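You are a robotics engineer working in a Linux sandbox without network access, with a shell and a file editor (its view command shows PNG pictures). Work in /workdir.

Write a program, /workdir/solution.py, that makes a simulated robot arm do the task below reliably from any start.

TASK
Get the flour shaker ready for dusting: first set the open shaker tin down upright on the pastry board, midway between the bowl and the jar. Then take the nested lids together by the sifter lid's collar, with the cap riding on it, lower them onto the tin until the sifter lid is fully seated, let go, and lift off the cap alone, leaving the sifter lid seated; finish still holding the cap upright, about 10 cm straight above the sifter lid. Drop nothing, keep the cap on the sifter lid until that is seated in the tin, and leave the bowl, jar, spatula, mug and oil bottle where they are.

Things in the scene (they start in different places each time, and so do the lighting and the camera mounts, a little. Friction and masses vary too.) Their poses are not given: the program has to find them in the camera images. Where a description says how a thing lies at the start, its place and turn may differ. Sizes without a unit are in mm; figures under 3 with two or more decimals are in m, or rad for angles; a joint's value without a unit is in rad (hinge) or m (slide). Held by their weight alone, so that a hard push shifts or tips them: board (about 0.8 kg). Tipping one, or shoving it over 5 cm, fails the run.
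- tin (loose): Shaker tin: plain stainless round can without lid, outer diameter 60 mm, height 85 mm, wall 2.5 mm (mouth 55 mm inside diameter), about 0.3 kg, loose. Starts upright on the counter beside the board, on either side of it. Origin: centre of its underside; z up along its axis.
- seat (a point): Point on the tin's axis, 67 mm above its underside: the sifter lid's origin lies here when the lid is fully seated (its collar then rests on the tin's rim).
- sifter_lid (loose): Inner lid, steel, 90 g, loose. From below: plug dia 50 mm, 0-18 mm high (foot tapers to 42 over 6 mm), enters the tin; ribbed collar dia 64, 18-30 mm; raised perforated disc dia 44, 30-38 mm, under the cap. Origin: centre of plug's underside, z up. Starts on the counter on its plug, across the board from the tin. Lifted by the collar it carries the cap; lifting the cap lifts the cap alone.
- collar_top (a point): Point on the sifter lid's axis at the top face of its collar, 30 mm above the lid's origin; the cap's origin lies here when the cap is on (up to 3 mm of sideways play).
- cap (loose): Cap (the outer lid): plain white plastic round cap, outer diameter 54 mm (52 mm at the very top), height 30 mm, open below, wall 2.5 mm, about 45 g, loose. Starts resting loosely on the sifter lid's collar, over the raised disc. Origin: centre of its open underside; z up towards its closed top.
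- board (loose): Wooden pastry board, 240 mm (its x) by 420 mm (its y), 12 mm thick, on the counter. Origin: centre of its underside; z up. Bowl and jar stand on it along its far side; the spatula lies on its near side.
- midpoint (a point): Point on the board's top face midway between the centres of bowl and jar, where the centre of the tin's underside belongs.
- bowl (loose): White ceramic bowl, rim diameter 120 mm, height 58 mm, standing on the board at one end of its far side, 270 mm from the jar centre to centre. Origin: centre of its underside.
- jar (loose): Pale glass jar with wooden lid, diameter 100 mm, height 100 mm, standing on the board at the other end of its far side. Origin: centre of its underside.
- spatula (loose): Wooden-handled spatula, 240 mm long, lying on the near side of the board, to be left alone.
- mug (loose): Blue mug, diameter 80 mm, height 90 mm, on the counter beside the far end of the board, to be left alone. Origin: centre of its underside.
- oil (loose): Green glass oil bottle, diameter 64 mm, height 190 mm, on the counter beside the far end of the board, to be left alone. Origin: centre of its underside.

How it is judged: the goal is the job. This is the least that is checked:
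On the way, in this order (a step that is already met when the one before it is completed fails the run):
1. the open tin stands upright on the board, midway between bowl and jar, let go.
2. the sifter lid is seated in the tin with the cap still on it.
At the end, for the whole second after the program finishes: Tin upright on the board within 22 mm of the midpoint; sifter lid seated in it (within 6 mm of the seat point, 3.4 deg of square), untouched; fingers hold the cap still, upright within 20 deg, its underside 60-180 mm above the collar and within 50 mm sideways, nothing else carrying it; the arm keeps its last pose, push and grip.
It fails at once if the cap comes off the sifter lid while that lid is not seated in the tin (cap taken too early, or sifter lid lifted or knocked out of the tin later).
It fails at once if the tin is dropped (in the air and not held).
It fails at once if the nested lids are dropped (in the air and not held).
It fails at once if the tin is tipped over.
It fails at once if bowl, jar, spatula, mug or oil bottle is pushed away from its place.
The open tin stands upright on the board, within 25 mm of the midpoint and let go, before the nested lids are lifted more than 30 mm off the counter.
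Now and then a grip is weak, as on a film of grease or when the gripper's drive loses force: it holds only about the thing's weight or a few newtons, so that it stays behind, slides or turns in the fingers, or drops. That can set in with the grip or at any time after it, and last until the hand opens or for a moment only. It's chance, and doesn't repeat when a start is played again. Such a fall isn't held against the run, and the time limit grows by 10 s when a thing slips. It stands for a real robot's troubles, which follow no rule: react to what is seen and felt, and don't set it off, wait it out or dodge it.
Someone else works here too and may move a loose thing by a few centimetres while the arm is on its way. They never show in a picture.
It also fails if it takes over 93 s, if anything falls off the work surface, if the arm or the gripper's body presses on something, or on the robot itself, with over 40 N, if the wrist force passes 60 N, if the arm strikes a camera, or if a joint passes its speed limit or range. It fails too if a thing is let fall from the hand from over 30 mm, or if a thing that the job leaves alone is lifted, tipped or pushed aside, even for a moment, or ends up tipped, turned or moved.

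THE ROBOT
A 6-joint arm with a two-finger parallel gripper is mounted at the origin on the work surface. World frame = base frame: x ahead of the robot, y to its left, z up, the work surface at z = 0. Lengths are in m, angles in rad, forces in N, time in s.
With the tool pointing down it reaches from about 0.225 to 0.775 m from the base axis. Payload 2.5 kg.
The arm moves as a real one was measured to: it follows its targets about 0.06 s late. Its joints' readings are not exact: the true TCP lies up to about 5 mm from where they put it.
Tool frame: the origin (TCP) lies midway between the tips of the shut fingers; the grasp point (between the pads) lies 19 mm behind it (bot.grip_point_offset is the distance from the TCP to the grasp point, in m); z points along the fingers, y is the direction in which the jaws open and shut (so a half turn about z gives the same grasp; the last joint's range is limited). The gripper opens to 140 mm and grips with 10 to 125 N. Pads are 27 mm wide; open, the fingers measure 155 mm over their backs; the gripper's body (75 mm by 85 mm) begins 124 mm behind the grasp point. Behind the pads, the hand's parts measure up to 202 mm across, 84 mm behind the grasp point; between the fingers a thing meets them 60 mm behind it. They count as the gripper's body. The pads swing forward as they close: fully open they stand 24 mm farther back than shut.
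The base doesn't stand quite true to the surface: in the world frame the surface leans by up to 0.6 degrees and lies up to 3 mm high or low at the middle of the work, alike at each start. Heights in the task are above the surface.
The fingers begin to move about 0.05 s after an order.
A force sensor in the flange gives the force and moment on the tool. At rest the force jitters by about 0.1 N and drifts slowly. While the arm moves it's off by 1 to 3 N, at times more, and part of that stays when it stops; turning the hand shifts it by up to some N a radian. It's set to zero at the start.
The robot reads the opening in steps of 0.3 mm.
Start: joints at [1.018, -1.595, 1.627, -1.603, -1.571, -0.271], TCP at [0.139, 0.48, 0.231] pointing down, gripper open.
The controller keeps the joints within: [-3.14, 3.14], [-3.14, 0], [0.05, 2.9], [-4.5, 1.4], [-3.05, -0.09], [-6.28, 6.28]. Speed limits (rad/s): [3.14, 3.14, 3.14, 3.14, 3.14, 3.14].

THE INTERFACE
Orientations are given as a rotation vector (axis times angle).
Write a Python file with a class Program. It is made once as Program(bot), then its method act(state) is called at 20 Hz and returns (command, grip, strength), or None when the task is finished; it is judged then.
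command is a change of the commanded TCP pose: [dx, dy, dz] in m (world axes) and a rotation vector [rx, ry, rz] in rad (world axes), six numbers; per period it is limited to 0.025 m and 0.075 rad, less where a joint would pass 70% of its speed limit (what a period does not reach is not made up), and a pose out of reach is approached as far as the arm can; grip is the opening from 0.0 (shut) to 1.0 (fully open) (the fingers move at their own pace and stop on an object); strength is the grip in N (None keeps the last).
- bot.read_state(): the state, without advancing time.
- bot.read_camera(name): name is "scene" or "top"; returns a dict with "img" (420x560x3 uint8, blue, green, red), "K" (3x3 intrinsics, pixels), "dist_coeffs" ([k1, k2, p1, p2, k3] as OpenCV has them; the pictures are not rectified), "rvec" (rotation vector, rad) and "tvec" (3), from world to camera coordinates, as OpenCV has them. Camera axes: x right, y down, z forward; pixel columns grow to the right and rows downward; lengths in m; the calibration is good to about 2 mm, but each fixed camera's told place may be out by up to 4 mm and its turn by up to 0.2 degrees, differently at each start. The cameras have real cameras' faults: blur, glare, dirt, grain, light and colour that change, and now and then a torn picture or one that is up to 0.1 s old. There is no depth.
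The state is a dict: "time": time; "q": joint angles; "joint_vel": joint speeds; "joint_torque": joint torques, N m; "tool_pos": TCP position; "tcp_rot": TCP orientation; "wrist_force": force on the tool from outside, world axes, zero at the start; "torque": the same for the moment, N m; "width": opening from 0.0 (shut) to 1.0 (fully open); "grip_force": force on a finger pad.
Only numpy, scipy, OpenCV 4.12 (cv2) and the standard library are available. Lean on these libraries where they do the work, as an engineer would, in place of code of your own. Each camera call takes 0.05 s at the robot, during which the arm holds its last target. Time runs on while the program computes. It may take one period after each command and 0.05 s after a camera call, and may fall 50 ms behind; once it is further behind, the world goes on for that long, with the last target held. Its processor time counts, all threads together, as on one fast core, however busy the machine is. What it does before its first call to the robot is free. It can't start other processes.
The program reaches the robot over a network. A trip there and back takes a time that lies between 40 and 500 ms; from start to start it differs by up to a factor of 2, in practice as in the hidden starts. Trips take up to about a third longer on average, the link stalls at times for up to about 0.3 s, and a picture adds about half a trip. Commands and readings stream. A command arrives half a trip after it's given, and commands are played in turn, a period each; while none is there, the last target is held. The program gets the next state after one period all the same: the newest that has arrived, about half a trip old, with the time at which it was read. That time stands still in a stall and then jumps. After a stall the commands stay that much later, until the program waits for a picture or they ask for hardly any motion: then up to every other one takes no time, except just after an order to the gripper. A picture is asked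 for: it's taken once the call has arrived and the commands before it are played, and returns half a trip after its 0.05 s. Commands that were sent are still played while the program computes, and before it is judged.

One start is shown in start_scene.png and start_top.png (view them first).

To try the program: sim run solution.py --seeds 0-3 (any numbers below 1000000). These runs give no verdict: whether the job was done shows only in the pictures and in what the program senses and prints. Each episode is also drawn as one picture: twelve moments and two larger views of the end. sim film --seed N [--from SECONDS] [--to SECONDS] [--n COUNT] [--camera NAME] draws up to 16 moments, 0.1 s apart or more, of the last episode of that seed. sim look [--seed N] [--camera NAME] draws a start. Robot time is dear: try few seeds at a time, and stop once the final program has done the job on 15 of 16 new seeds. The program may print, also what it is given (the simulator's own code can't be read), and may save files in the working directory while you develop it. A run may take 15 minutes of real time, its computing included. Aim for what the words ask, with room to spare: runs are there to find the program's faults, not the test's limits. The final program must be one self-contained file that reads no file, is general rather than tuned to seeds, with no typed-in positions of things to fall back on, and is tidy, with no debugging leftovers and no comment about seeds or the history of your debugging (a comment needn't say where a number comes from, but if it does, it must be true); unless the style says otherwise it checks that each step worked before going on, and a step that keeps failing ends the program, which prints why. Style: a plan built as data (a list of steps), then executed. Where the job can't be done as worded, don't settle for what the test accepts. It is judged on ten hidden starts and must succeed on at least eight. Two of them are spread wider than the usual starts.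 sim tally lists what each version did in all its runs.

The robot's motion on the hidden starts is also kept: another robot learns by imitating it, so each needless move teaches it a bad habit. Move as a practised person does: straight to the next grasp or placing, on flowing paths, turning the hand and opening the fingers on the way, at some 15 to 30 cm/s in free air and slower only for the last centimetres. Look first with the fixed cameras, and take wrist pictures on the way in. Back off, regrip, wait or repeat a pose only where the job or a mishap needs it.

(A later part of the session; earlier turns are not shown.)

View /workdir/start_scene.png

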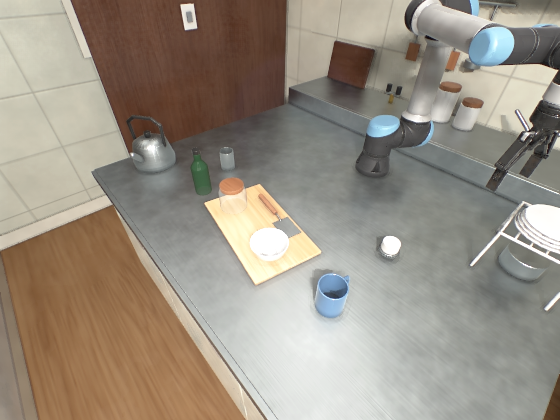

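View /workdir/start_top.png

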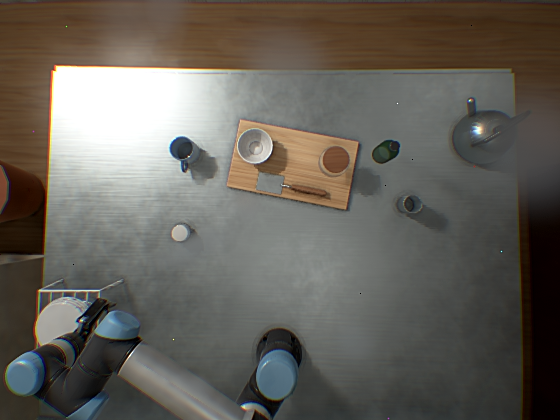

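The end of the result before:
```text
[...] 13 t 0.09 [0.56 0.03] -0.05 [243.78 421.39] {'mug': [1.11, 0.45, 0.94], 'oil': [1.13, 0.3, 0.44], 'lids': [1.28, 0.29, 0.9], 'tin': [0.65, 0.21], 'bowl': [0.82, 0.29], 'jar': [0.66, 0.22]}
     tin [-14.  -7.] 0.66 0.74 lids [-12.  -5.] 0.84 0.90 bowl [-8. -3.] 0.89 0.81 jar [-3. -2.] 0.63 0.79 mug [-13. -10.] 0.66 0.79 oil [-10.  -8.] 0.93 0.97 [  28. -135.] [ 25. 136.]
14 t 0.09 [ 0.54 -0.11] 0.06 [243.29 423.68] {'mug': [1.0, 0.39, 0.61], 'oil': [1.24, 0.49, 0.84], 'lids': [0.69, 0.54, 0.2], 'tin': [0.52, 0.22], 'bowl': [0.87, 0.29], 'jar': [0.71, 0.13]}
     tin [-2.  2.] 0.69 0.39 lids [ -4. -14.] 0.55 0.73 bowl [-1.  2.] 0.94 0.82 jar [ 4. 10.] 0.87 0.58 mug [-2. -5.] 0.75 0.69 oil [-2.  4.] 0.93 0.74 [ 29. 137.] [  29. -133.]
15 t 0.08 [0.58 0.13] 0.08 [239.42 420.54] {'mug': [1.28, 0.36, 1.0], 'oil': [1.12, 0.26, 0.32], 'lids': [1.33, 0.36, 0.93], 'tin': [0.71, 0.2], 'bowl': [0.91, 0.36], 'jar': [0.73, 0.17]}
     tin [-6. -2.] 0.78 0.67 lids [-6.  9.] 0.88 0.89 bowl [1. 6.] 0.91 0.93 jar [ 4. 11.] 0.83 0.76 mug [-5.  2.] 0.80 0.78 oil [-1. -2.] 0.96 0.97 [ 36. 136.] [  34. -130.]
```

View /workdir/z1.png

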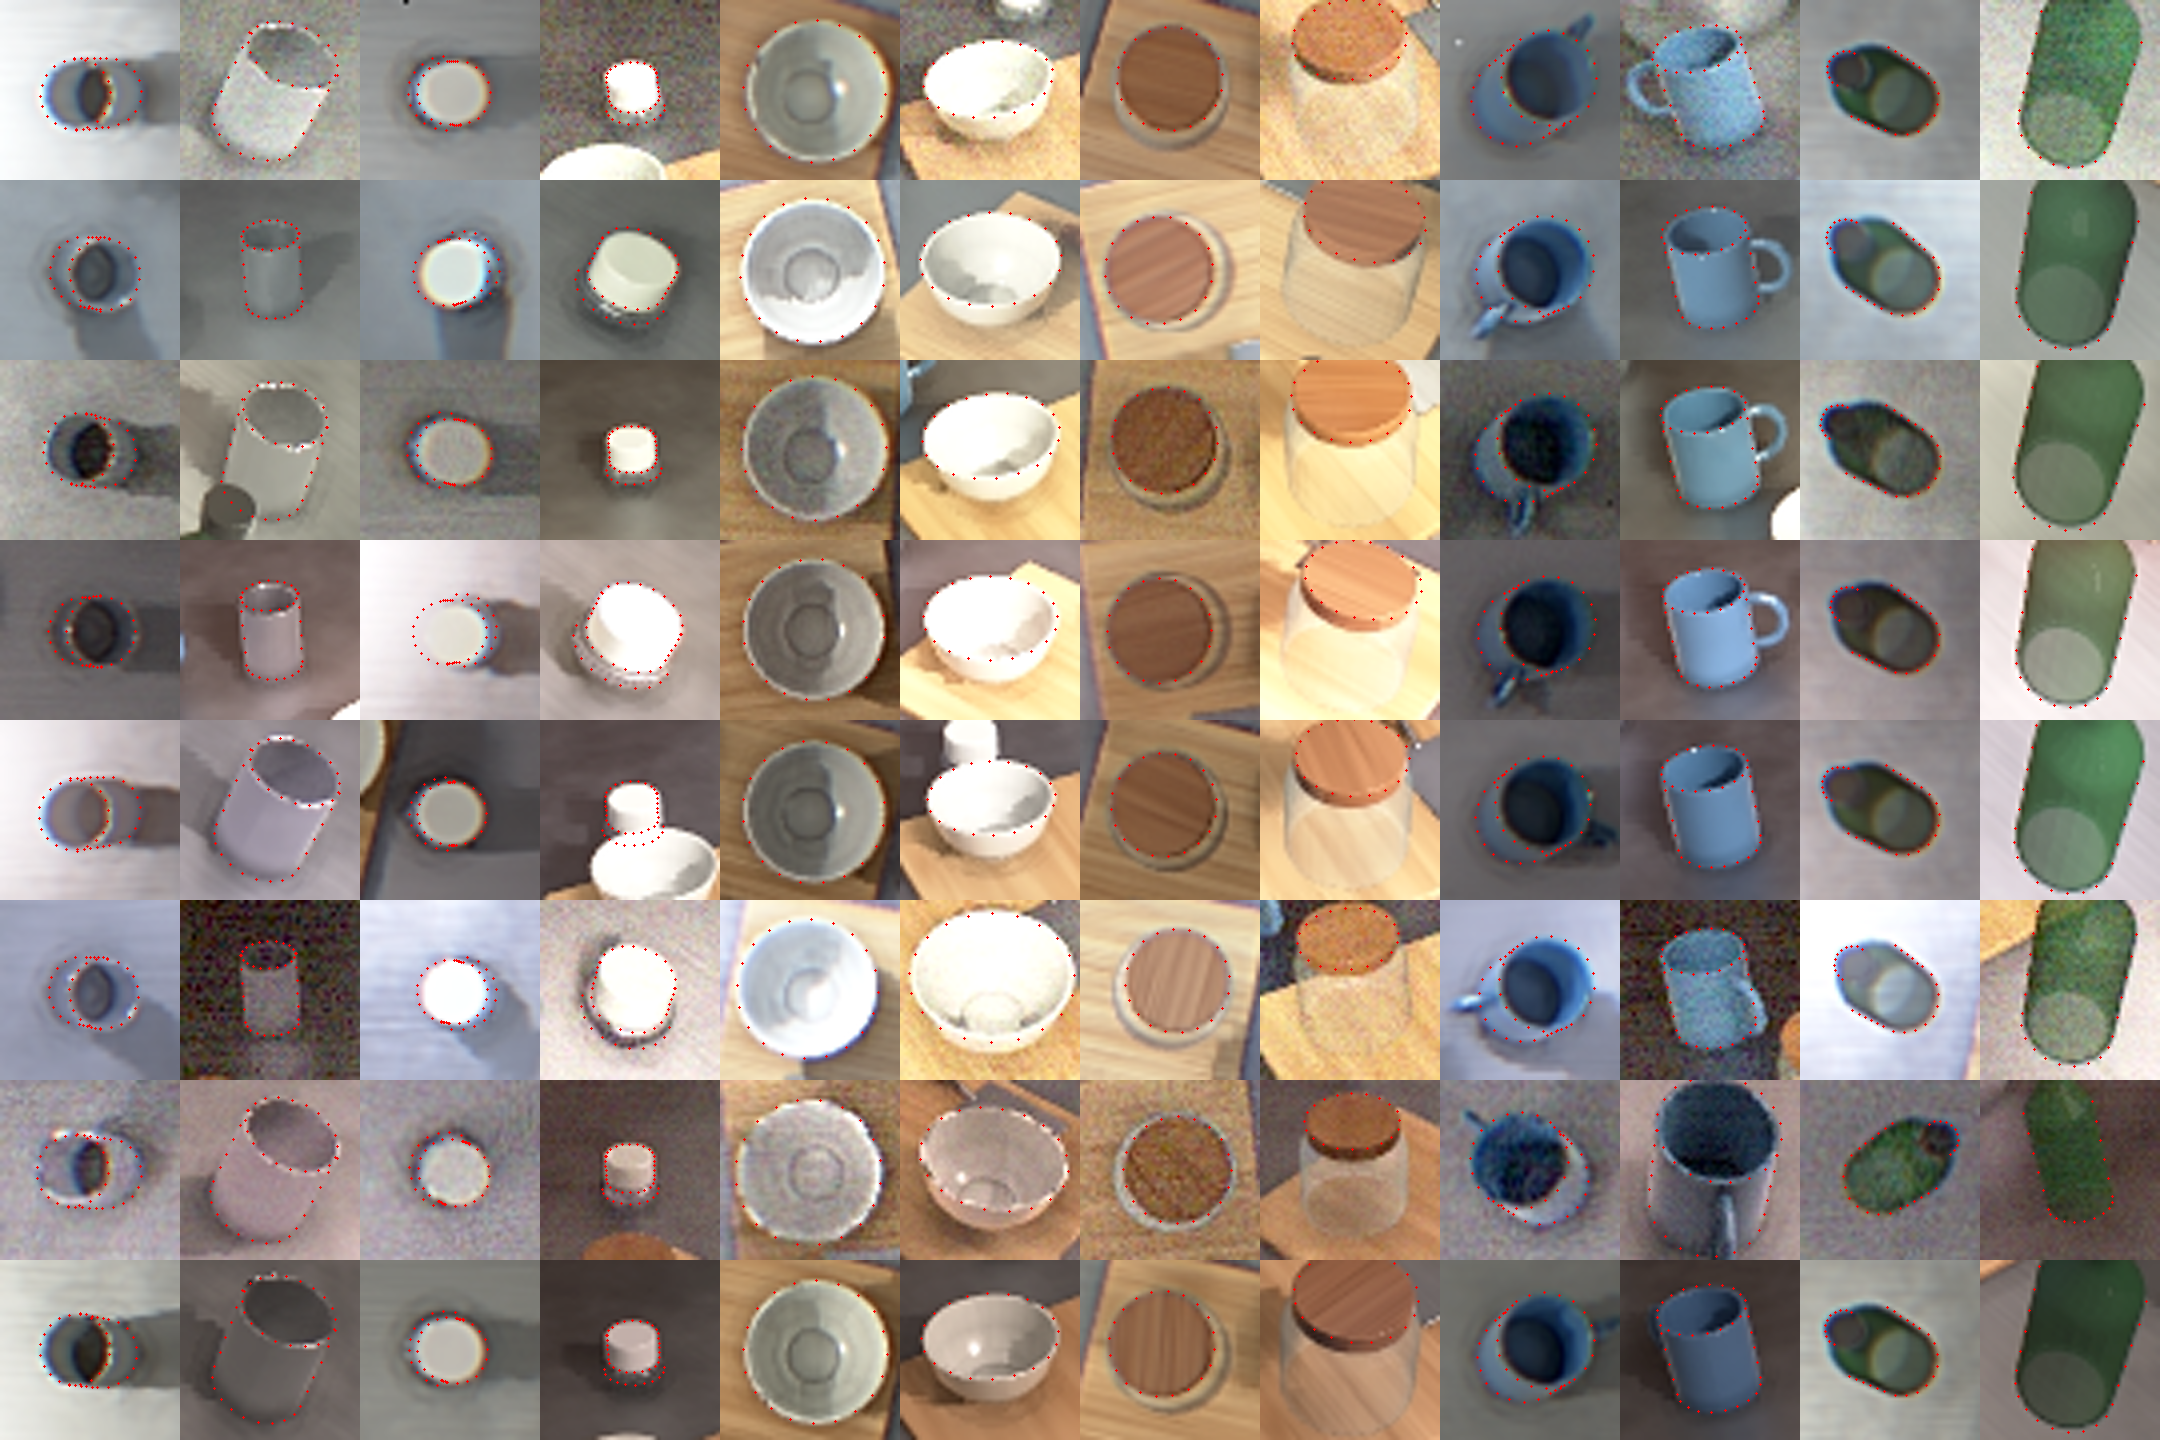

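```bash
cd /workdir; cat vis.py > e1.py; cat >> e1.py <<'E'
import pickle
from scipy.spatial.transform import Rotation as Rot
class Program:
    def __init__(s,bot):
        s.bot=bot; st=bot.read_state(); s.p=st['tool_pos'].copy(); m=Rot.from_rotvec(st['tcp_rot']).as_matrix(); s.yaw=np.arctan2(m[1,1],m[0,1]); s.g=1.;s.f=30;s.log=[];s.pics=[];s.gen=s.run()
    def act(s,st):
        s.st=st
        try: d=next(s.gen)
        except StopIteration:
            pickle.dump((s.log,s.pics),open('/workdir/e1.pkl','wb'));return None
        s.p+=d[:3];s.yaw+=d[5];s.log.append((st,s.p.copy(),s.g));return d,s.g,s.f
    def go(s,p,yaw=None,v=.25):
        d=np.r_[np.array(p)-s.p,0,0,0 if yaw is None else yaw-s.yaw];n=int(max(np.linalg.norm(d[:3])/v,abs(d[5])/.9)*1.5*20)+4
        for w in np.diff((1-np.cos(np.linspace(0,np.pi,n+1)))/2): yield d*w
    def wait(s,n):
        for _ in range(n): yield np.zeros(6)
    def touch(s,tag,v=.008):
        yield from s.wait(6); f0=s.st['wrist_force'][2];n=len(s.log)
        while s.st['wrist_force'][2]-f0<3 and s.p[2]>-.025: yield np.array([0,0,-v/20,0,0,0])
        z=s.st['tool_pos'].copy()
        yield from s.wait(6)
        print(tag,z.round(4),[(round(l[0]['tool_pos'][2]*1e3,1),round(l[1][2]*1e3,1),round(l[0]['wrist_force'][2]-f0,1)) for l in s.log[-9:]].__repr__().replace('np.float64',''))
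    def pic(s):
        s.pics.append((s.bot.read_camera('top'),s.bot.read_camera('scene'),s.bot.read_state()))
    def run(s):
        s.pic(); V=[View(a) for a in s.pics[0][:2]]; f,b,_=survey(V); print(f,b,s.yaw)
        s.g=0
        yield from s.go([.33,.3,.2],np.pi)
        yield from s.go([.33,.3,.012]); yield from s.touch('shut')
        for w in(.064,.09):
            yield from s.go([.33,.3,.010]); s.g=w/.14; yield from s.wait(10); yield from s.touch(w)
        s.g=0
        for xy in([.62,.48],[.7,0],[.5,-.4]):
            yield from s.go([*s.p[:2],.23]); yield from s.go([*xy,.23]); yield from s.go([*xy,.012]); yield from s.touch('shut'); s.pic()
        yield from s.go([*s.p[:2],.2]);s.g=.65
        for n,z in(('lids',.014),('tin',.05)):
            c=np.mean([fit(v,n,f[n],0)[0] for v in V],0)
            yield from s.go([*c,.2]);yield from s.go([*c,z+.08]);s.pic();yield from s.go([*c,z]);s.g=0;print('close',len(s.log));yield from s.wait(20)
            yield from s.go([*c,z+.025]);yield from s.wait(10);s.pic();yield from s.go([*c,z+.005]);yield from s.touch(n);s.g=.65;yield from s.wait(15);yield from s.go([*c,.2])
E
time sim run e1.py --seeds 6
```

```text
seed 6: stopped at 9.42 s: the force at the wrist passed 60 N (9.42 s, 0.1 s of it while the program computed)
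  peaks (forces smoothed over 0.04 s; joint_speed as a share of its limit): {'wrist_N': 60.5, 'joint_speed': 0.34}
  printed:
    {'mug': array([0.705, 0.3  ]), 'oil': array([ 0.705, -0.365]), 'lids': array([ 0.35, -0.3 ]), 'tin': array([0.5  , 0.455]), 'bowl': array([0.49 , 0.175]), 'jar': array([ 0.525, -0.095])} (array([0.47829976, 0.03548509]), np.float64(0.1269726414601843), (np.float64(0.24199350992418928), np.float64(0.420417828536307))) -0.2818043268183657
seed 6 drawn, picture: /workdir/pics/film_19_6.png
1 run

real	0m10.191s
user	0m0.027s
sys	0m0.007s
```

View /workdir/pics/film_19_6.png

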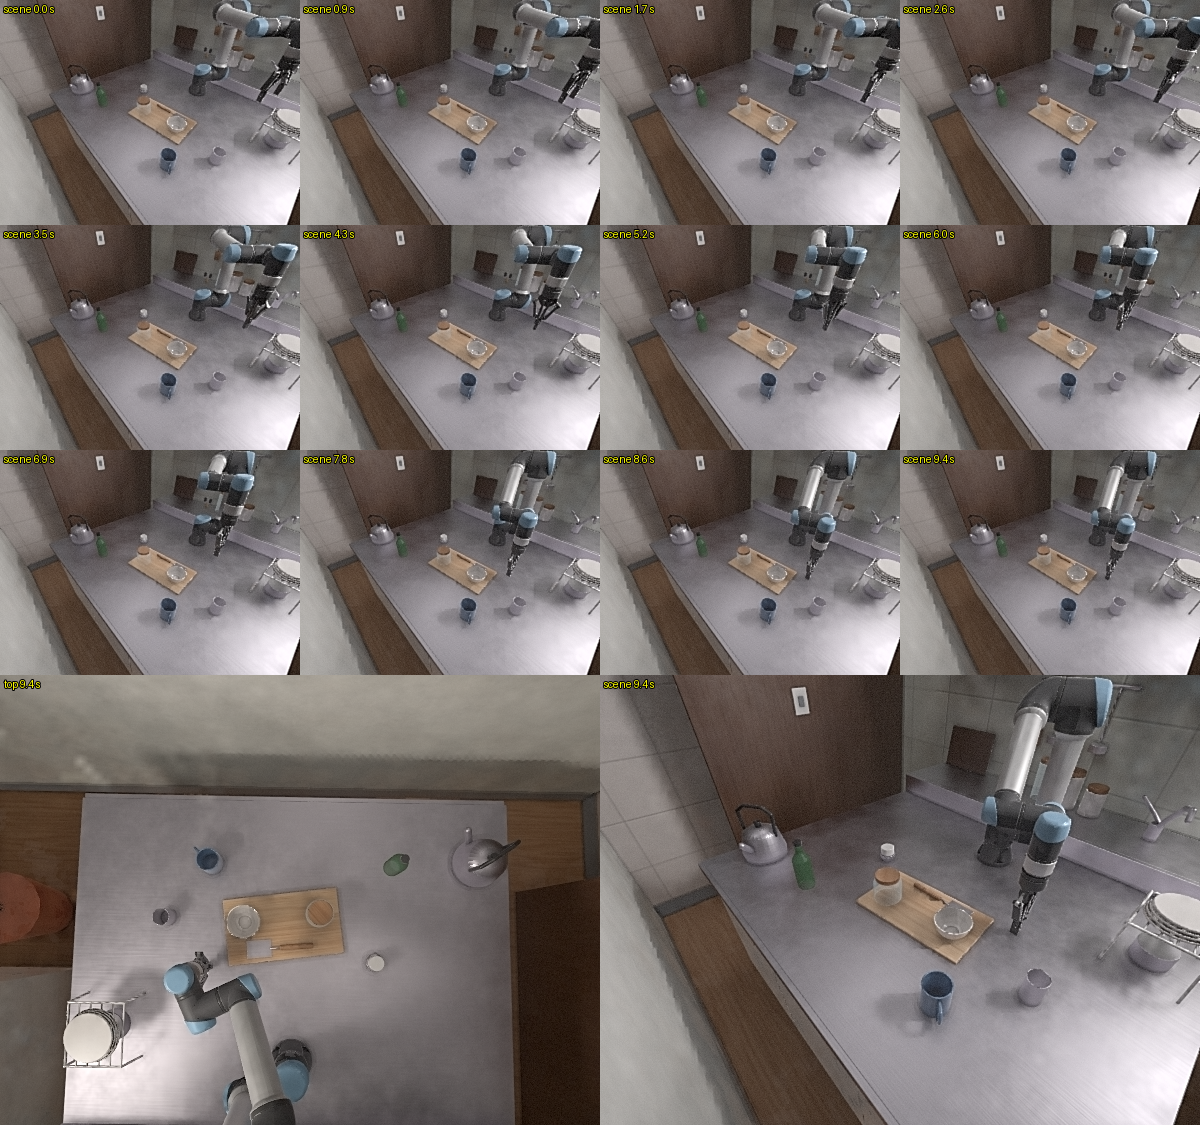

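```bash
cd /workdir; sed -i 's/v=.008/v=.002/; s/,np.pi)$/,0)/; s/,\.012\])/,.007])/g; s/f0<3/f0<1.5/; s/\[.33,.3,.010\]); s.g=w/[.33,.3,s.p[2]+.002]); s.g=w/; s/yield from s.go(\[\*c,z+.005\]);/yield from s.go([*c,z+.003]);/' e1.py
sed -i "s/        print(tag,z.round(4)/        pickle.dump((s.log,s.pics),open('\/workdir\/e1.pkl','wb'))\n&/; s/s.log\[-9:\]/s.log[-9:]/" e1.py; sim run e1.py --seeds 6
```

```text
seed 6: ran (66.04 s, 0.11 s of it while the program computed)
  peaks (forces smoothed over 0.04 s; joint_speed as a share of its limit): {'wrist_N': 51.31, 'joint_speed': 0.28}
  printed:
    {'mug': array([0.705, 0.3  ]), 'oil': array([ 0.705, -0.365]), 'lids': array([ 0.35, -0.3 ]), 'tin': array([0.5  , 0.455]), 'bowl': array([0.49 , 0.175]), 'jar': array([ 0.525, -0.095])} (array([0.47829976, 0.03548509]), np.float64(0.1269726414601843), (np.float64(0.24199350992418928), np.float64(0.420417828536307))) -0.2818043268183657
    shut [0.3299 0.3    0.0069] [((8.5), (6.9), (0.0)), ((7.8), (6.8), (0.3)), ((6.9), (6.7), (1.2)), ((6.9), (6.7), (1.6)), ((6.9), (6.7), (1.7)), ((6.9), (6.7), (1.5)), ((6.8), (6.7), (1.6)), ((6.8), (6.7), (1.6)), ((6.7), (6.7), (1.6))]
    0.064 [0.33   0.3    0.0012] [((1.4), (0.9), (0.6)), ((1.3), (0.8), (0.4)), ((1.3), (0.7), (0.7)), ((1.2), (0.7), (2.8)), ((1.1), (0.7), (5.2)), ((1.1), (0.7), (6.8)), ((1.1), (0.7), (9.2)), ((1.1), (0.7), (12.0)), ((1.1), (0.7), (12.2))]
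    0.09 [ 0.33    0.3    -0.0034] [((-3.1), (-3.9), (-1.1)), ((-3.3), (-4.0), (-1.0)), ((-3.3), (-4.1), (0.4)), ((-3.4), (-4.1), (2.2)), ((-3.4), (-4.1), (4.5)), ((-3.5), (-4.1), (6.4)), ((-3.5), (-4.1), (8.0)), ((-3.5), (-4.1), (10.7)), ((-3.5), (-4.1), (13.0))]
    shut [0.62   0.48   0.0045] [((4.8), (4.2), (0.2)), ((4.7), (4.1), (0.5)), ((4.5), (4.0), (0.3)), ((4.5), (4.0), (1.8)), ((4.4), (4.0), (1.8)), ((4.4), (4.0), (3.0)), ((4.4), (4.0), (3.8)), ((4.4), (4.0), (4.7)), ((4.4), (4.0), (4.9))]
    shut [ 0.7    -0.      0.0035] [((3.8), (3.3), (1.2)), ((3.7), (3.2), (0.9)), ((3.7), (3.1), (0.9)), ((3.5), (3.1), (1.9)), ((3.5), (3.1), (3.3)), ((3.5), (3.1), (4.4)), ((3.5), (3.1), (4.7)), ((3.5), (3.1), (4.7)), ((3.5), (3.1), (6.0))]
    shut [ 0.5    -0.4     0.0043] [((4.6), (4.1), (0.3)), ((4.5), (4.0), (0.4)), ((4.4), (3.9), (0.2)), ((4.3), (3.9), (1.7)), ((4.3), (3.9), (2.9)), ((4.3), (3.9), (4.0)), ((4.2), (3.9), (5.5)), ((4.2), (3.9), (6.3)), ((4.2), (3.9), (5.5))]
    close 841
    lids [ 0.3518 -0.2992  0.0143] [((14.6), (13.8), (-0.1)), ((14.5), (13.7), (-0.4)), ((14.3), (13.6), (-0.3)), ((14.3), (13.6), (1.7)), ((14.3), (13.6), (3.0)), ((14.3), (13.6), (4.4)), ((14.2), (13.6), (6.2)), ((14.2), (13.6), (7.4)), ((14.2), (13.6), (8.9))]
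    close 1091
    tin [0.4991 0.4565 0.0505] [((50.7), (50.6), (-0.3)), ((50.6), (50.5), (0.3)), ((50.5), (50.4), (0.7)), ((50.5), (50.4), (2.3)), ((50.5), (50.4), (3.1)), ((50.5), (50.4), (3.4)), ((50.5), (50.4), (4.1)), ((50.5), (50.4), (4.6)), ((50.5), (50.4), (4.6))]
seed 6 drawn, picture: /workdir/pics/film_20_6.png
1 run
```

```bash
cd /workdir; cat > a1.py <<'E'
import pickle,numpy as np,cv2
np.set_printoptions(precision=2,suppress=True,linewidth=200)
L,P=pickle.load(open('e1.pkl','rb'))
def show(a,b,k=1):
    for i in range(a,b,k):
        s,p,g=L[i];print(i,'%.2f'%s['time'],s['tool_pos']*1e3,'%.1f'%(p[2]*1e3),g,'w%.1f gf%.1f'%(s['width']*140,s['grip_force']),s['wrist_force'],s['torque']*100)
show(838,960,2);print();show(1088,1180,2)
print([ (i,round(l[0]['wrist_force'][2])) for i,l in enumerate(L) if np.linalg.norm(l[0]['wrist_force'])>20])
cv2.imwrite('z1.png',np.vstack([np.hstack([cv2.resize(c['img'][60:330,100:480],None,fx=1.4,fy=1.4) for c in (a[0],a[1],b[0],b[1])]) for a,b in zip(P[2::2],P[3::2])]))
E
python3 a1.py
```

View /workdir/z1.png

```text
838 44.58 [ 351.91 -299.43   56.91] 18.6 0.65 w91.0 gf0.0 [-1.6   0.09  0.12] [-2.79  5.72 -3.99]
840 44.67 [ 351.79 -299.25   38.11] 14.0 0.65 w91.0 gf0.0 [-0.54  0.25 -0.86] [-1.63  4.39 -1.51]
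842 44.75 [ 351.69 -299.1    26.19] 14.0 0 w91.0 gf0.0 [-1.19 -0.36 -2.01] [-2.28  7.68 -6.1 ]
844 44.86 [ 351.55 -298.93   15.65] 14.0 0 w91.0 gf0.0 [-0.2   0.26 -1.52] [-0.7   5.99 -0.94]
846 44.97 [ 351.67 -299.1    13.8 ] 14.0 0 w78.9 gf0.0 [-1.   -0.53  0.2 ] [-3.83  2.95 -3.74]
848 45.07 [ 351.96 -299.48   14.25] 14.0 0 w62.2 gf29.9 [-1.38  0.85  3.73] [29.97 17.85 -1.25]
850 45.17 [ 351.95 -299.46   14.24] 14.0 0 w62.2 gf29.9 [-0.88  0.2   4.25] [ 5.51  3.58 -1.8 ]
852 45.27 [ 351.95 -299.46   14.24] 14.0 0 w62.2 gf29.9 [-0.84  0.02  3.73] [ 6.93  4.17 -1.46]
854 45.38 [ 351.95 -299.46   14.25] 14.0 0 w62.2 gf29.9 [-1.    0.37  4.08] [ 6.55  4.41 -2.22]
856 45.47 [ 351.95 -299.47   14.24] 14.0 0 w62.2 gf29.9 [-0.82  0.04  3.79] [ 6.05  3.1  -1.92]
858 45.57 [ 351.95 -299.46   14.24] 14.0 0 w62.2 gf29.9 [-0.89  0.4   3.86] [ 6.18  3.36 -1.98]
860 45.67 [ 351.95 -299.46   14.24] 14.0 0 w62.2 gf29.9 [-0.87  0.44  3.94] [ 6.48  3.92 -0.87]
862 45.77 [ 351.96 -299.47   14.24] 20.3 0 w62.2 gf29.9 [-0.82  0.46  3.95] [ 5.85  2.34 -1.76]
864 45.88 [ 351.95 -299.46   14.24] 32.8 0 w62.2 gf29.9 [-0.8   0.32  4.02] [ 6.05  2.65 -1.8 ]
866 45.96 [ 351.64 -299.04   15.36] 39.0 0 w61.9 gf30.4 [-1.03  0.53 -3.73] [ 1.72  9.41 -1.77]
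868 46.07 [ 351.57 -298.95   25.38] 39.0 0 w61.9 gf30.4 [-1.9   1.73 -2.57] [2.29 8.04 0.04]
870 46.16 [ 351.85 -299.34   35.66] 39.0 0 w61.9 gf30.4 [-1.57  0.8   1.01] [ 0.39  6.72 -0.64]
872 46.27 [ 351.91 -299.41   39.15] 39.0 0 w61.9 gf30.4 [-1.14 -0.03 -1.53] [ 0.53  7.17 -1.53]
874 46.37 [ 351.76 -299.22   38.99] 39.0 0 w61.9 gf30.4 [-1.61  0.25 -1.31] [ 0.72  9.43 -2.2 ]
876 46.48 [ 351.72 -299.17   38.91] 39.0 0 w61.9 gf30.4 [-1.46  0.1  -1.49] [-0.3   8.65 -1.19]
878 47.08 [ 351.73 -299.17   38.91] 33.5 0 w61.9 gf30.4 [-1.32  0.48 -1.59] [-1.05  9.1  -2.67]
880 47.17 [ 351.74 -299.17   38.89] 22.5 0 w61.9 gf30.4 [-1.72  0.54 -1.58] [ 1.39 11.43 -3.29]
882 47.27 [ 351.88 -299.36   36.33] 17.0 0 w61.9 gf30.4 [-1.01 -0.9  -1.4 ] [-4.9   6.02 -3.73]
884 47.37 [ 351.82 -299.29   27.48] 17.0 0 w61.9 gf30.4 [-0.88  0.13 -0.86] [ 0.44  6.69 -2.57]
886 47.48 [ 351.58 -298.95   18.28] 17.0 0 w61.9 gf30.4 [-1.02  1.3  -2.74] [ 0.55  7.43 -0.66]
888 47.57 [ 351.61 -298.99   16.72] 17.0 0 w61.9 gf30.4 [-1.99  0.44 -1.1 ] [-2.23  6.5  -2.41]
890 47.67 [ 351.72 -299.14   16.85] 16.8 0 w61.9 gf30.4 [-1.86 -0.07 -0.78] [-4.74  6.6  -4.87]
892 47.77 [ 351.74 -299.15   16.89] 16.6 0 w61.9 gf30.4 [-1.56 -0.02 -0.32] [-3.27  5.29 -3.68]
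894 47.87 [ 351.74 -299.18   16.82] 16.4 0 w61.9 gf30.4 [-1.59 -0.22 -0.44] [-3.71  6.61 -3.41]
896 47.93 [ 351.73 -299.17   16.69] 16.2 0 w61.9 gf30.4 [-1.47 -0.23 -0.43] [-5.19  4.12 -3.95]
898 47.93 [ 351.73 -299.17   16.69] 16.0 0 w61.9 gf30.4 [-1.47 -0.23 -0.43] [-5.19  4.12 -3.95]
900 47.93 [ 351.73 -299.17   16.69] 15.8 0 w61.9 gf30.4 [-1.47 -0.23 -0.43] [-5.19  4.12 -3.95]
902 48.27 [ 351.73 -299.17   16.3 ] 15.6 0 w61.9 gf30.4 [-1.67  0.05 -0.12] [-3.65  6.46 -3.07]
904 48.38 [ 351.73 -299.18   16.16] 15.4 0 w61.9 gf30.4 [-2.11  0.74 -0.22] [-3.29  4.63 -2.27]
906 48.48 [ 351.73 -299.17   15.96] 15.2 0 w61.9 gf30.4 [-1.96  0.86 -0.25] [-2.6   5.91 -1.34]
908 48.57 [ 351.74 -299.16   15.77] 15.0 0 w61.9 gf30.4 [-2.05  0.91 -0.2 ] [-2.34  6.34 -1.67]
910 48.67 [ 351.73 -299.17   15.57] 14.8 0 w61.9 gf30.4 [-2.47  0.65 -0.51] [-0.74  6.19 -2.01]
912 48.77 [ 351.73 -299.17   15.36] 14.6 0 w61.9 gf30.4 [-2.26  0.49 -0.37] [-1.12  7.36 -2.22]
914 48.87 [ 351.73 -299.17   15.18] 14.4 0 w61.9 gf30.4 [-2.03  0.61 -0.74] [-1.02  7.52 -2.51]
916 48.97 [ 351.73 -299.16   14.97] 14.2 0 w61.9 gf30.4 [-1.64  0.58 -0.81] [-0.37  7.01 -1.21]
918 49.07 [ 351.73 -299.16   14.77] 14.0 0 w61.9 gf30.4 [-1.61  1.08 -1.24] [ 0.71  8.35 -0.65]
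920 49.17 [ 351.74 -299.17   14.58] 13.8 0 w61.9 gf30.4 [-1.68  0.6  -0.83] [-0.75  7.71 -2.66]
922 49.27 [ 351.73 -299.16   14.35] 13.6 0 w61.9 gf30.4 [-1.72  0.76 -0.99] [ 1.21  8.24 -1.82]
924 49.37 [ 351.79 -299.26   14.28] 13.6 0 w61.9 gf30.6 [-1.99  1.33  2.27] [22.35 19.79 -0.44]
926 49.48 [ 351.88 -299.38   14.24] 13.6 0 w61.9 gf30.9 [-2.69  1.77  5.52] [43.87 37.18 -2.38]
928 49.56 [ 351.95 -299.47   14.21] 13.6 0 w61.9 gf31.1 [-2.79  1.89  8.15] [56.86 48.27 -1.51]
930 49.65 [ 352.01 -299.58   14.17] 13.6 0.65 w61.9 gf31.2 [-3.21  2.49 10.45] [72.33 59.64 -1.46]
932 49.77 [ 352.05 -299.64   14.16] 13.6 0.65 w61.9 gf31.3 [-3.09  2.3  10.71] [73.17 60.74 -1.42]
934 49.88 [ 351.94 -299.46   13.94] 13.6 0.65 w68.0 gf0.0 [-1.59  0.59 -0.44] [ 1.04  9.85 -2.36]
936 49.97 [ 351.79 -299.26   13.64] 13.6 0.65 w89.6 gf0.0 [-1.67  0.4  -0.28] [ 0.28  8.24 -2.82]
938 50.07 [ 351.79 -299.26   13.6 ] 13.6 0.65 w91.0 gf0.0 [-1.54  0.38 -0.35] [ 0.75  7.97 -3.04]
940 50.17 [ 351.79 -299.25   13.6 ] 13.6 0.65 w91.0 gf0.0 [-1.71  0.45 -0.18] [-0.02  8.65 -3.16]
942 50.27 [ 351.79 -299.26   13.6 ] 13.6 0.65 w91.0 gf0.0 [-1.63  0.29 -0.32] [ 0.09  8.1  -2.04]
944 50.38 [ 351.79 -299.24   13.6 ] 14.3 0.65 w91.0 gf0.0 [-1.64  0.23 -0.19] [-1.05  8.15 -3.33]
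946 50.47 [ 351.78 -299.24   13.59] 19.7 0.65 w91.0 gf0.0 [-1.79  0.5  -0.3 ] [ 0.06  9.32 -1.01]
948 50.57 [ 351.79 -299.25   13.6 ] 30.1 0.65 w91.0 gf0.0 [-1.52  0.31 -0.23] [-0.68  6.9  -3.08]
950 50.67 [ 351.68 -299.1    15.38] 45.0 0.65 w91.0 gf0.0 [-2.03 -0.17 -0.66] [-0.89  7.68 -3.54]
952 50.77 [ 351.65 -299.06   22.07] 63.5 0.65 w91.0 gf0.0 [-1.38  0.37 -1.03] [-0.3   5.71 -0.47]
954 50.87 [ 351.67 -299.1    32.6 ] 84.5 0.65 w91.0 gf0.0 [-0.79 -0.39 -0.94] [-0.94  6.99 -3.39]
956 50.96 [ 351.71 -299.13   46.79] 106.8 0.65 w91.0 gf0.0 [-3.59  0.25  0.71] [-1.91 10.13 -4.88]
958 51.07 [ 351.75 -299.2    67.28] 129.1 0.65 w91.0 gf0.0 [-3.07  0.86  0.5 ] [-0.21  9.96 -5.29]

1088 58.09 [499.43 456.77  96.09] 54.6 0.65 w91.0 gf0.0 [-0.85  1.94  1.29] [ 2.07  2.61 -0.97]
1090 58.19 [499.25 456.66  77.08] 50.0 0.65 w91.0 gf0.0 [-2.85 -0.57  0.85] [-0.82  4.79 -2.37]
1092 58.29 [499.08 456.55  61.01] 50.0 0 w91.0 gf0.0 [-0.97  0.15 -1.64] [-1.38  5.52 -3.97]
1094 58.40 [498.93 456.45  51.08] 50.0 0 w91.0 gf0.0 [-1.2   0.63  0.13] [-0.97  1.71 -0.82]
1096 58.49 [499.07 456.53  49.67] 50.0 0 w81.1 gf0.0 [-1.4   1.04 -0.08] [-0.06  1.46 -0.9 ]
1098 58.59 [499.44 456.7   50.19] 50.0 0 w57.8 gf27.8 [-4.29 -2.82 15.13] [-104.78  147.     -1.96]
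1100 58.70 [499.46 456.8   50.4 ] 50.0 0 w57.5 gf32.6 [-1.72  0.64  3.52] [ 1.39  6.37 -1.99]
1102 58.80 [499.45 456.8   50.39] 50.0 0 w57.5 gf32.6 [-1.57  0.81  3.38] [ 2.52  5.93 -2.  ]
1104 58.88 [499.46 456.79  50.38] 50.0 0 w57.5 gf32.6 [-1.72  0.95  3.35] [ 2.18  6.19 -1.7 ]
1106 59.00 [499.46 456.79  50.39] 50.0 0 w57.5 gf32.6 [-1.86  0.82  3.36] [ 2.99  7.58 -1.38]
1108 59.10 [499.46 456.8   50.4 ] 50.0 0 w57.5 gf32.6 [-1.84  0.96  3.43] [ 2.28  7.14 -2.08]
1110 59.19 [499.46 456.8   50.39] 50.0 0 w57.5 gf32.6 [-1.93  1.21  3.35] [ 2.7   6.16 -1.4 ]
1112 59.29 [499.46 456.8   50.4 ] 54.7 0 w57.5 gf32.6 [-1.61  1.03  3.29] [ 2.67  6.61 -1.15]
1114 59.40 [499.46 456.8   50.4 ] 65.3 0 w57.5 gf32.6 [-1.64  1.06  3.3 ] [ 2.77  6.59 -2.  ]
1116 59.50 [498.88 456.43  51.39] 73.8 0 w57.5 gf32.0 [-2.14  0.38 -5.1 ] [-3.24  9.83 -2.5 ]
1118 59.60 [498.79 456.36  59.27] 75.0 0 w57.5 gf32.0 [-2.03  1.44 -4.67] [ 0.65  4.77 -3.72]
1120 59.70 [499.09 456.57  69.75] 75.0 0 w57.5 gf32.0 [-0.94 -0.06 -3.1 ] [ 0.88  0.46 -2.9 ]
1122 59.80 [499.26 456.69  74.73] 75.0 0 w57.5 gf32.0 [-0.67 -0.12 -2.96] [ 2.12  2.01 -1.59]
1124 59.90 [499.08 456.57  74.73] 75.0 0 w57.5 gf32.0 [-0.81  0.49 -3.95] [1.08 0.84 0.68]
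1126 60.00 [499.   456.51  74.58] 75.0 0 w57.5 gf32.0 [-0.07  0.58 -4.18] [1.85 0.38 0.73]
1128 60.09 [499.   456.52  74.57] 73.5 0 w57.5 gf32.0 [-0.2   0.66 -3.59] [0.75 0.89 1.45]
1130 60.70 [499.   456.51  74.56] 64.0 0 w57.5 gf32.0 [-0.1   0.57 -3.94] [ 2.52 -0.54  1.11]
1132 60.79 [499.09 456.57  74.16] 54.5 0 w57.5 gf32.0 [-0.52  0.53 -2.43] [ 2.82 -1.62  0.82]
1134 60.90 [499.29 456.71  68.93] 53.0 0 w57.5 gf32.0 [-0.77  0.61 -2.46] [ 4.26 -0.15 -0.04]
1136 60.99 [499.03 456.54  59.12] 53.0 0 w57.5 gf32.0 [-1.58 -0.39 -5.14] [-1.2   5.77 -4.11]
1138 61.09 [498.73 456.34  52.64] 53.0 0 w57.5 gf32.0 [-1.83 -1.12 -4.74] [-4.8   5.36 -6.13]
1140 61.19 [498.91 456.45  52.36] 52.9 0 w57.5 gf32.0 [-1.24 -0.06 -3.47] [ 1.32  1.77 -2.37]
1142 61.30 [498.99 456.5   52.54] 52.7 0 w57.5 gf32.0 [-1.33  0.06 -3.38] [ 0.93  1.91 -1.28]
1144 61.39 [498.99 456.51  52.55] 52.5 0 w57.5 gf32.0 [-1.27  0.18 -3.57] [ 0.45  2.4  -3.76]
1146 61.50 [498.99 456.51  52.37] 52.3 0 w57.5 gf32.0 [-1.41  0.57 -3.25] [ 0.74  3.11 -2.  ]
1148 61.59 [499.   456.51  52.18] 52.1 0 w57.5 gf32.0 [-1.45  0.44 -3.23] [ 1.09  3.91 -2.44]
1150 61.69 [498.99 456.5   51.97] 51.9 0 w57.5 gf32.0 [-1.51  0.91 -3.22] [-0.13  3.3  -0.99]
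1152 61.80 [498.99 456.5   51.76] 51.7 0 w57.5 gf32.0 [-1.76  0.86 -3.31] [ 1.29  3.97 -1.21]
1154 61.89 [498.98 456.5   51.57] 51.5 0 w57.5 gf32.0 [-1.94  0.59 -3.29] [ 2.13  5.05 -1.64]
1156 62.00 [498.98 456.51  51.36] 51.3 0 w57.5 gf32.0 [-2.07  1.   -3.34] [ 2.64  5.59 -2.8 ]
1158 62.09 [498.99 456.5   51.17] 51.1 0 w57.5 gf32.0 [-1.92  0.83 -3.65] [ 2.47  4.24 -0.76]
1160 62.18 [498.99 456.5   50.99] 50.9 0 w57.5 gf32.0 [-1.38  0.3  -3.94] [ 1.35  3.55 -2.47]
1162 62.29 [498.98 456.51  50.78] 50.7 0 w57.5 gf32.0 [-1.09  0.7  -3.94] [ 1.69  3.24 -0.7 ]
1164 62.39 [498.98 456.5   50.57] 50.5 0 w57.5 gf32.0 [-1.96  0.51 -3.13] [-1.06  8.08 -2.94]
1166 62.50 [499.07 456.55  50.52] 50.4 0 w57.5 gf32.2 [-2.11  0.26 -1.18] [-6.   16.45 -2.21]
1168 62.59 [499.14 456.59  50.49] 50.4 0 w57.5 gf32.3 [-2.01  0.26 -0.05] [-12.11  24.78  -2.14]
1170 62.69 [499.19 456.63  50.45] 50.4 0 w57.5 gf32.4 [-2.5   0.3   1.13] [-15.43  29.67  -1.96]
1172 62.80 [499.2  456.64  50.46] 50.4 0.65 w57.5 gf32.4 [-2.52  0.3   0.74] [-15.59  29.07  -2.16]
1174 62.90 [499.2  456.64  50.46] 50.4 0.65 w57.5 gf32.4 [-2.24  0.17  1.06] [-13.27  27.44  -1.53]
1176 62.99 [499.2  456.64  50.46] 50.4 0.65 w57.5 gf32.4 [-2.2   0.34  1.01] [-14.45  26.97  -0.97]
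1178 63.10 [499.23 456.64  50.39] 50.4 0.65 w82.2 gf0.0 [-1.4   0.35 -0.08] [-1.49  6.27 -2.13]
[]
```

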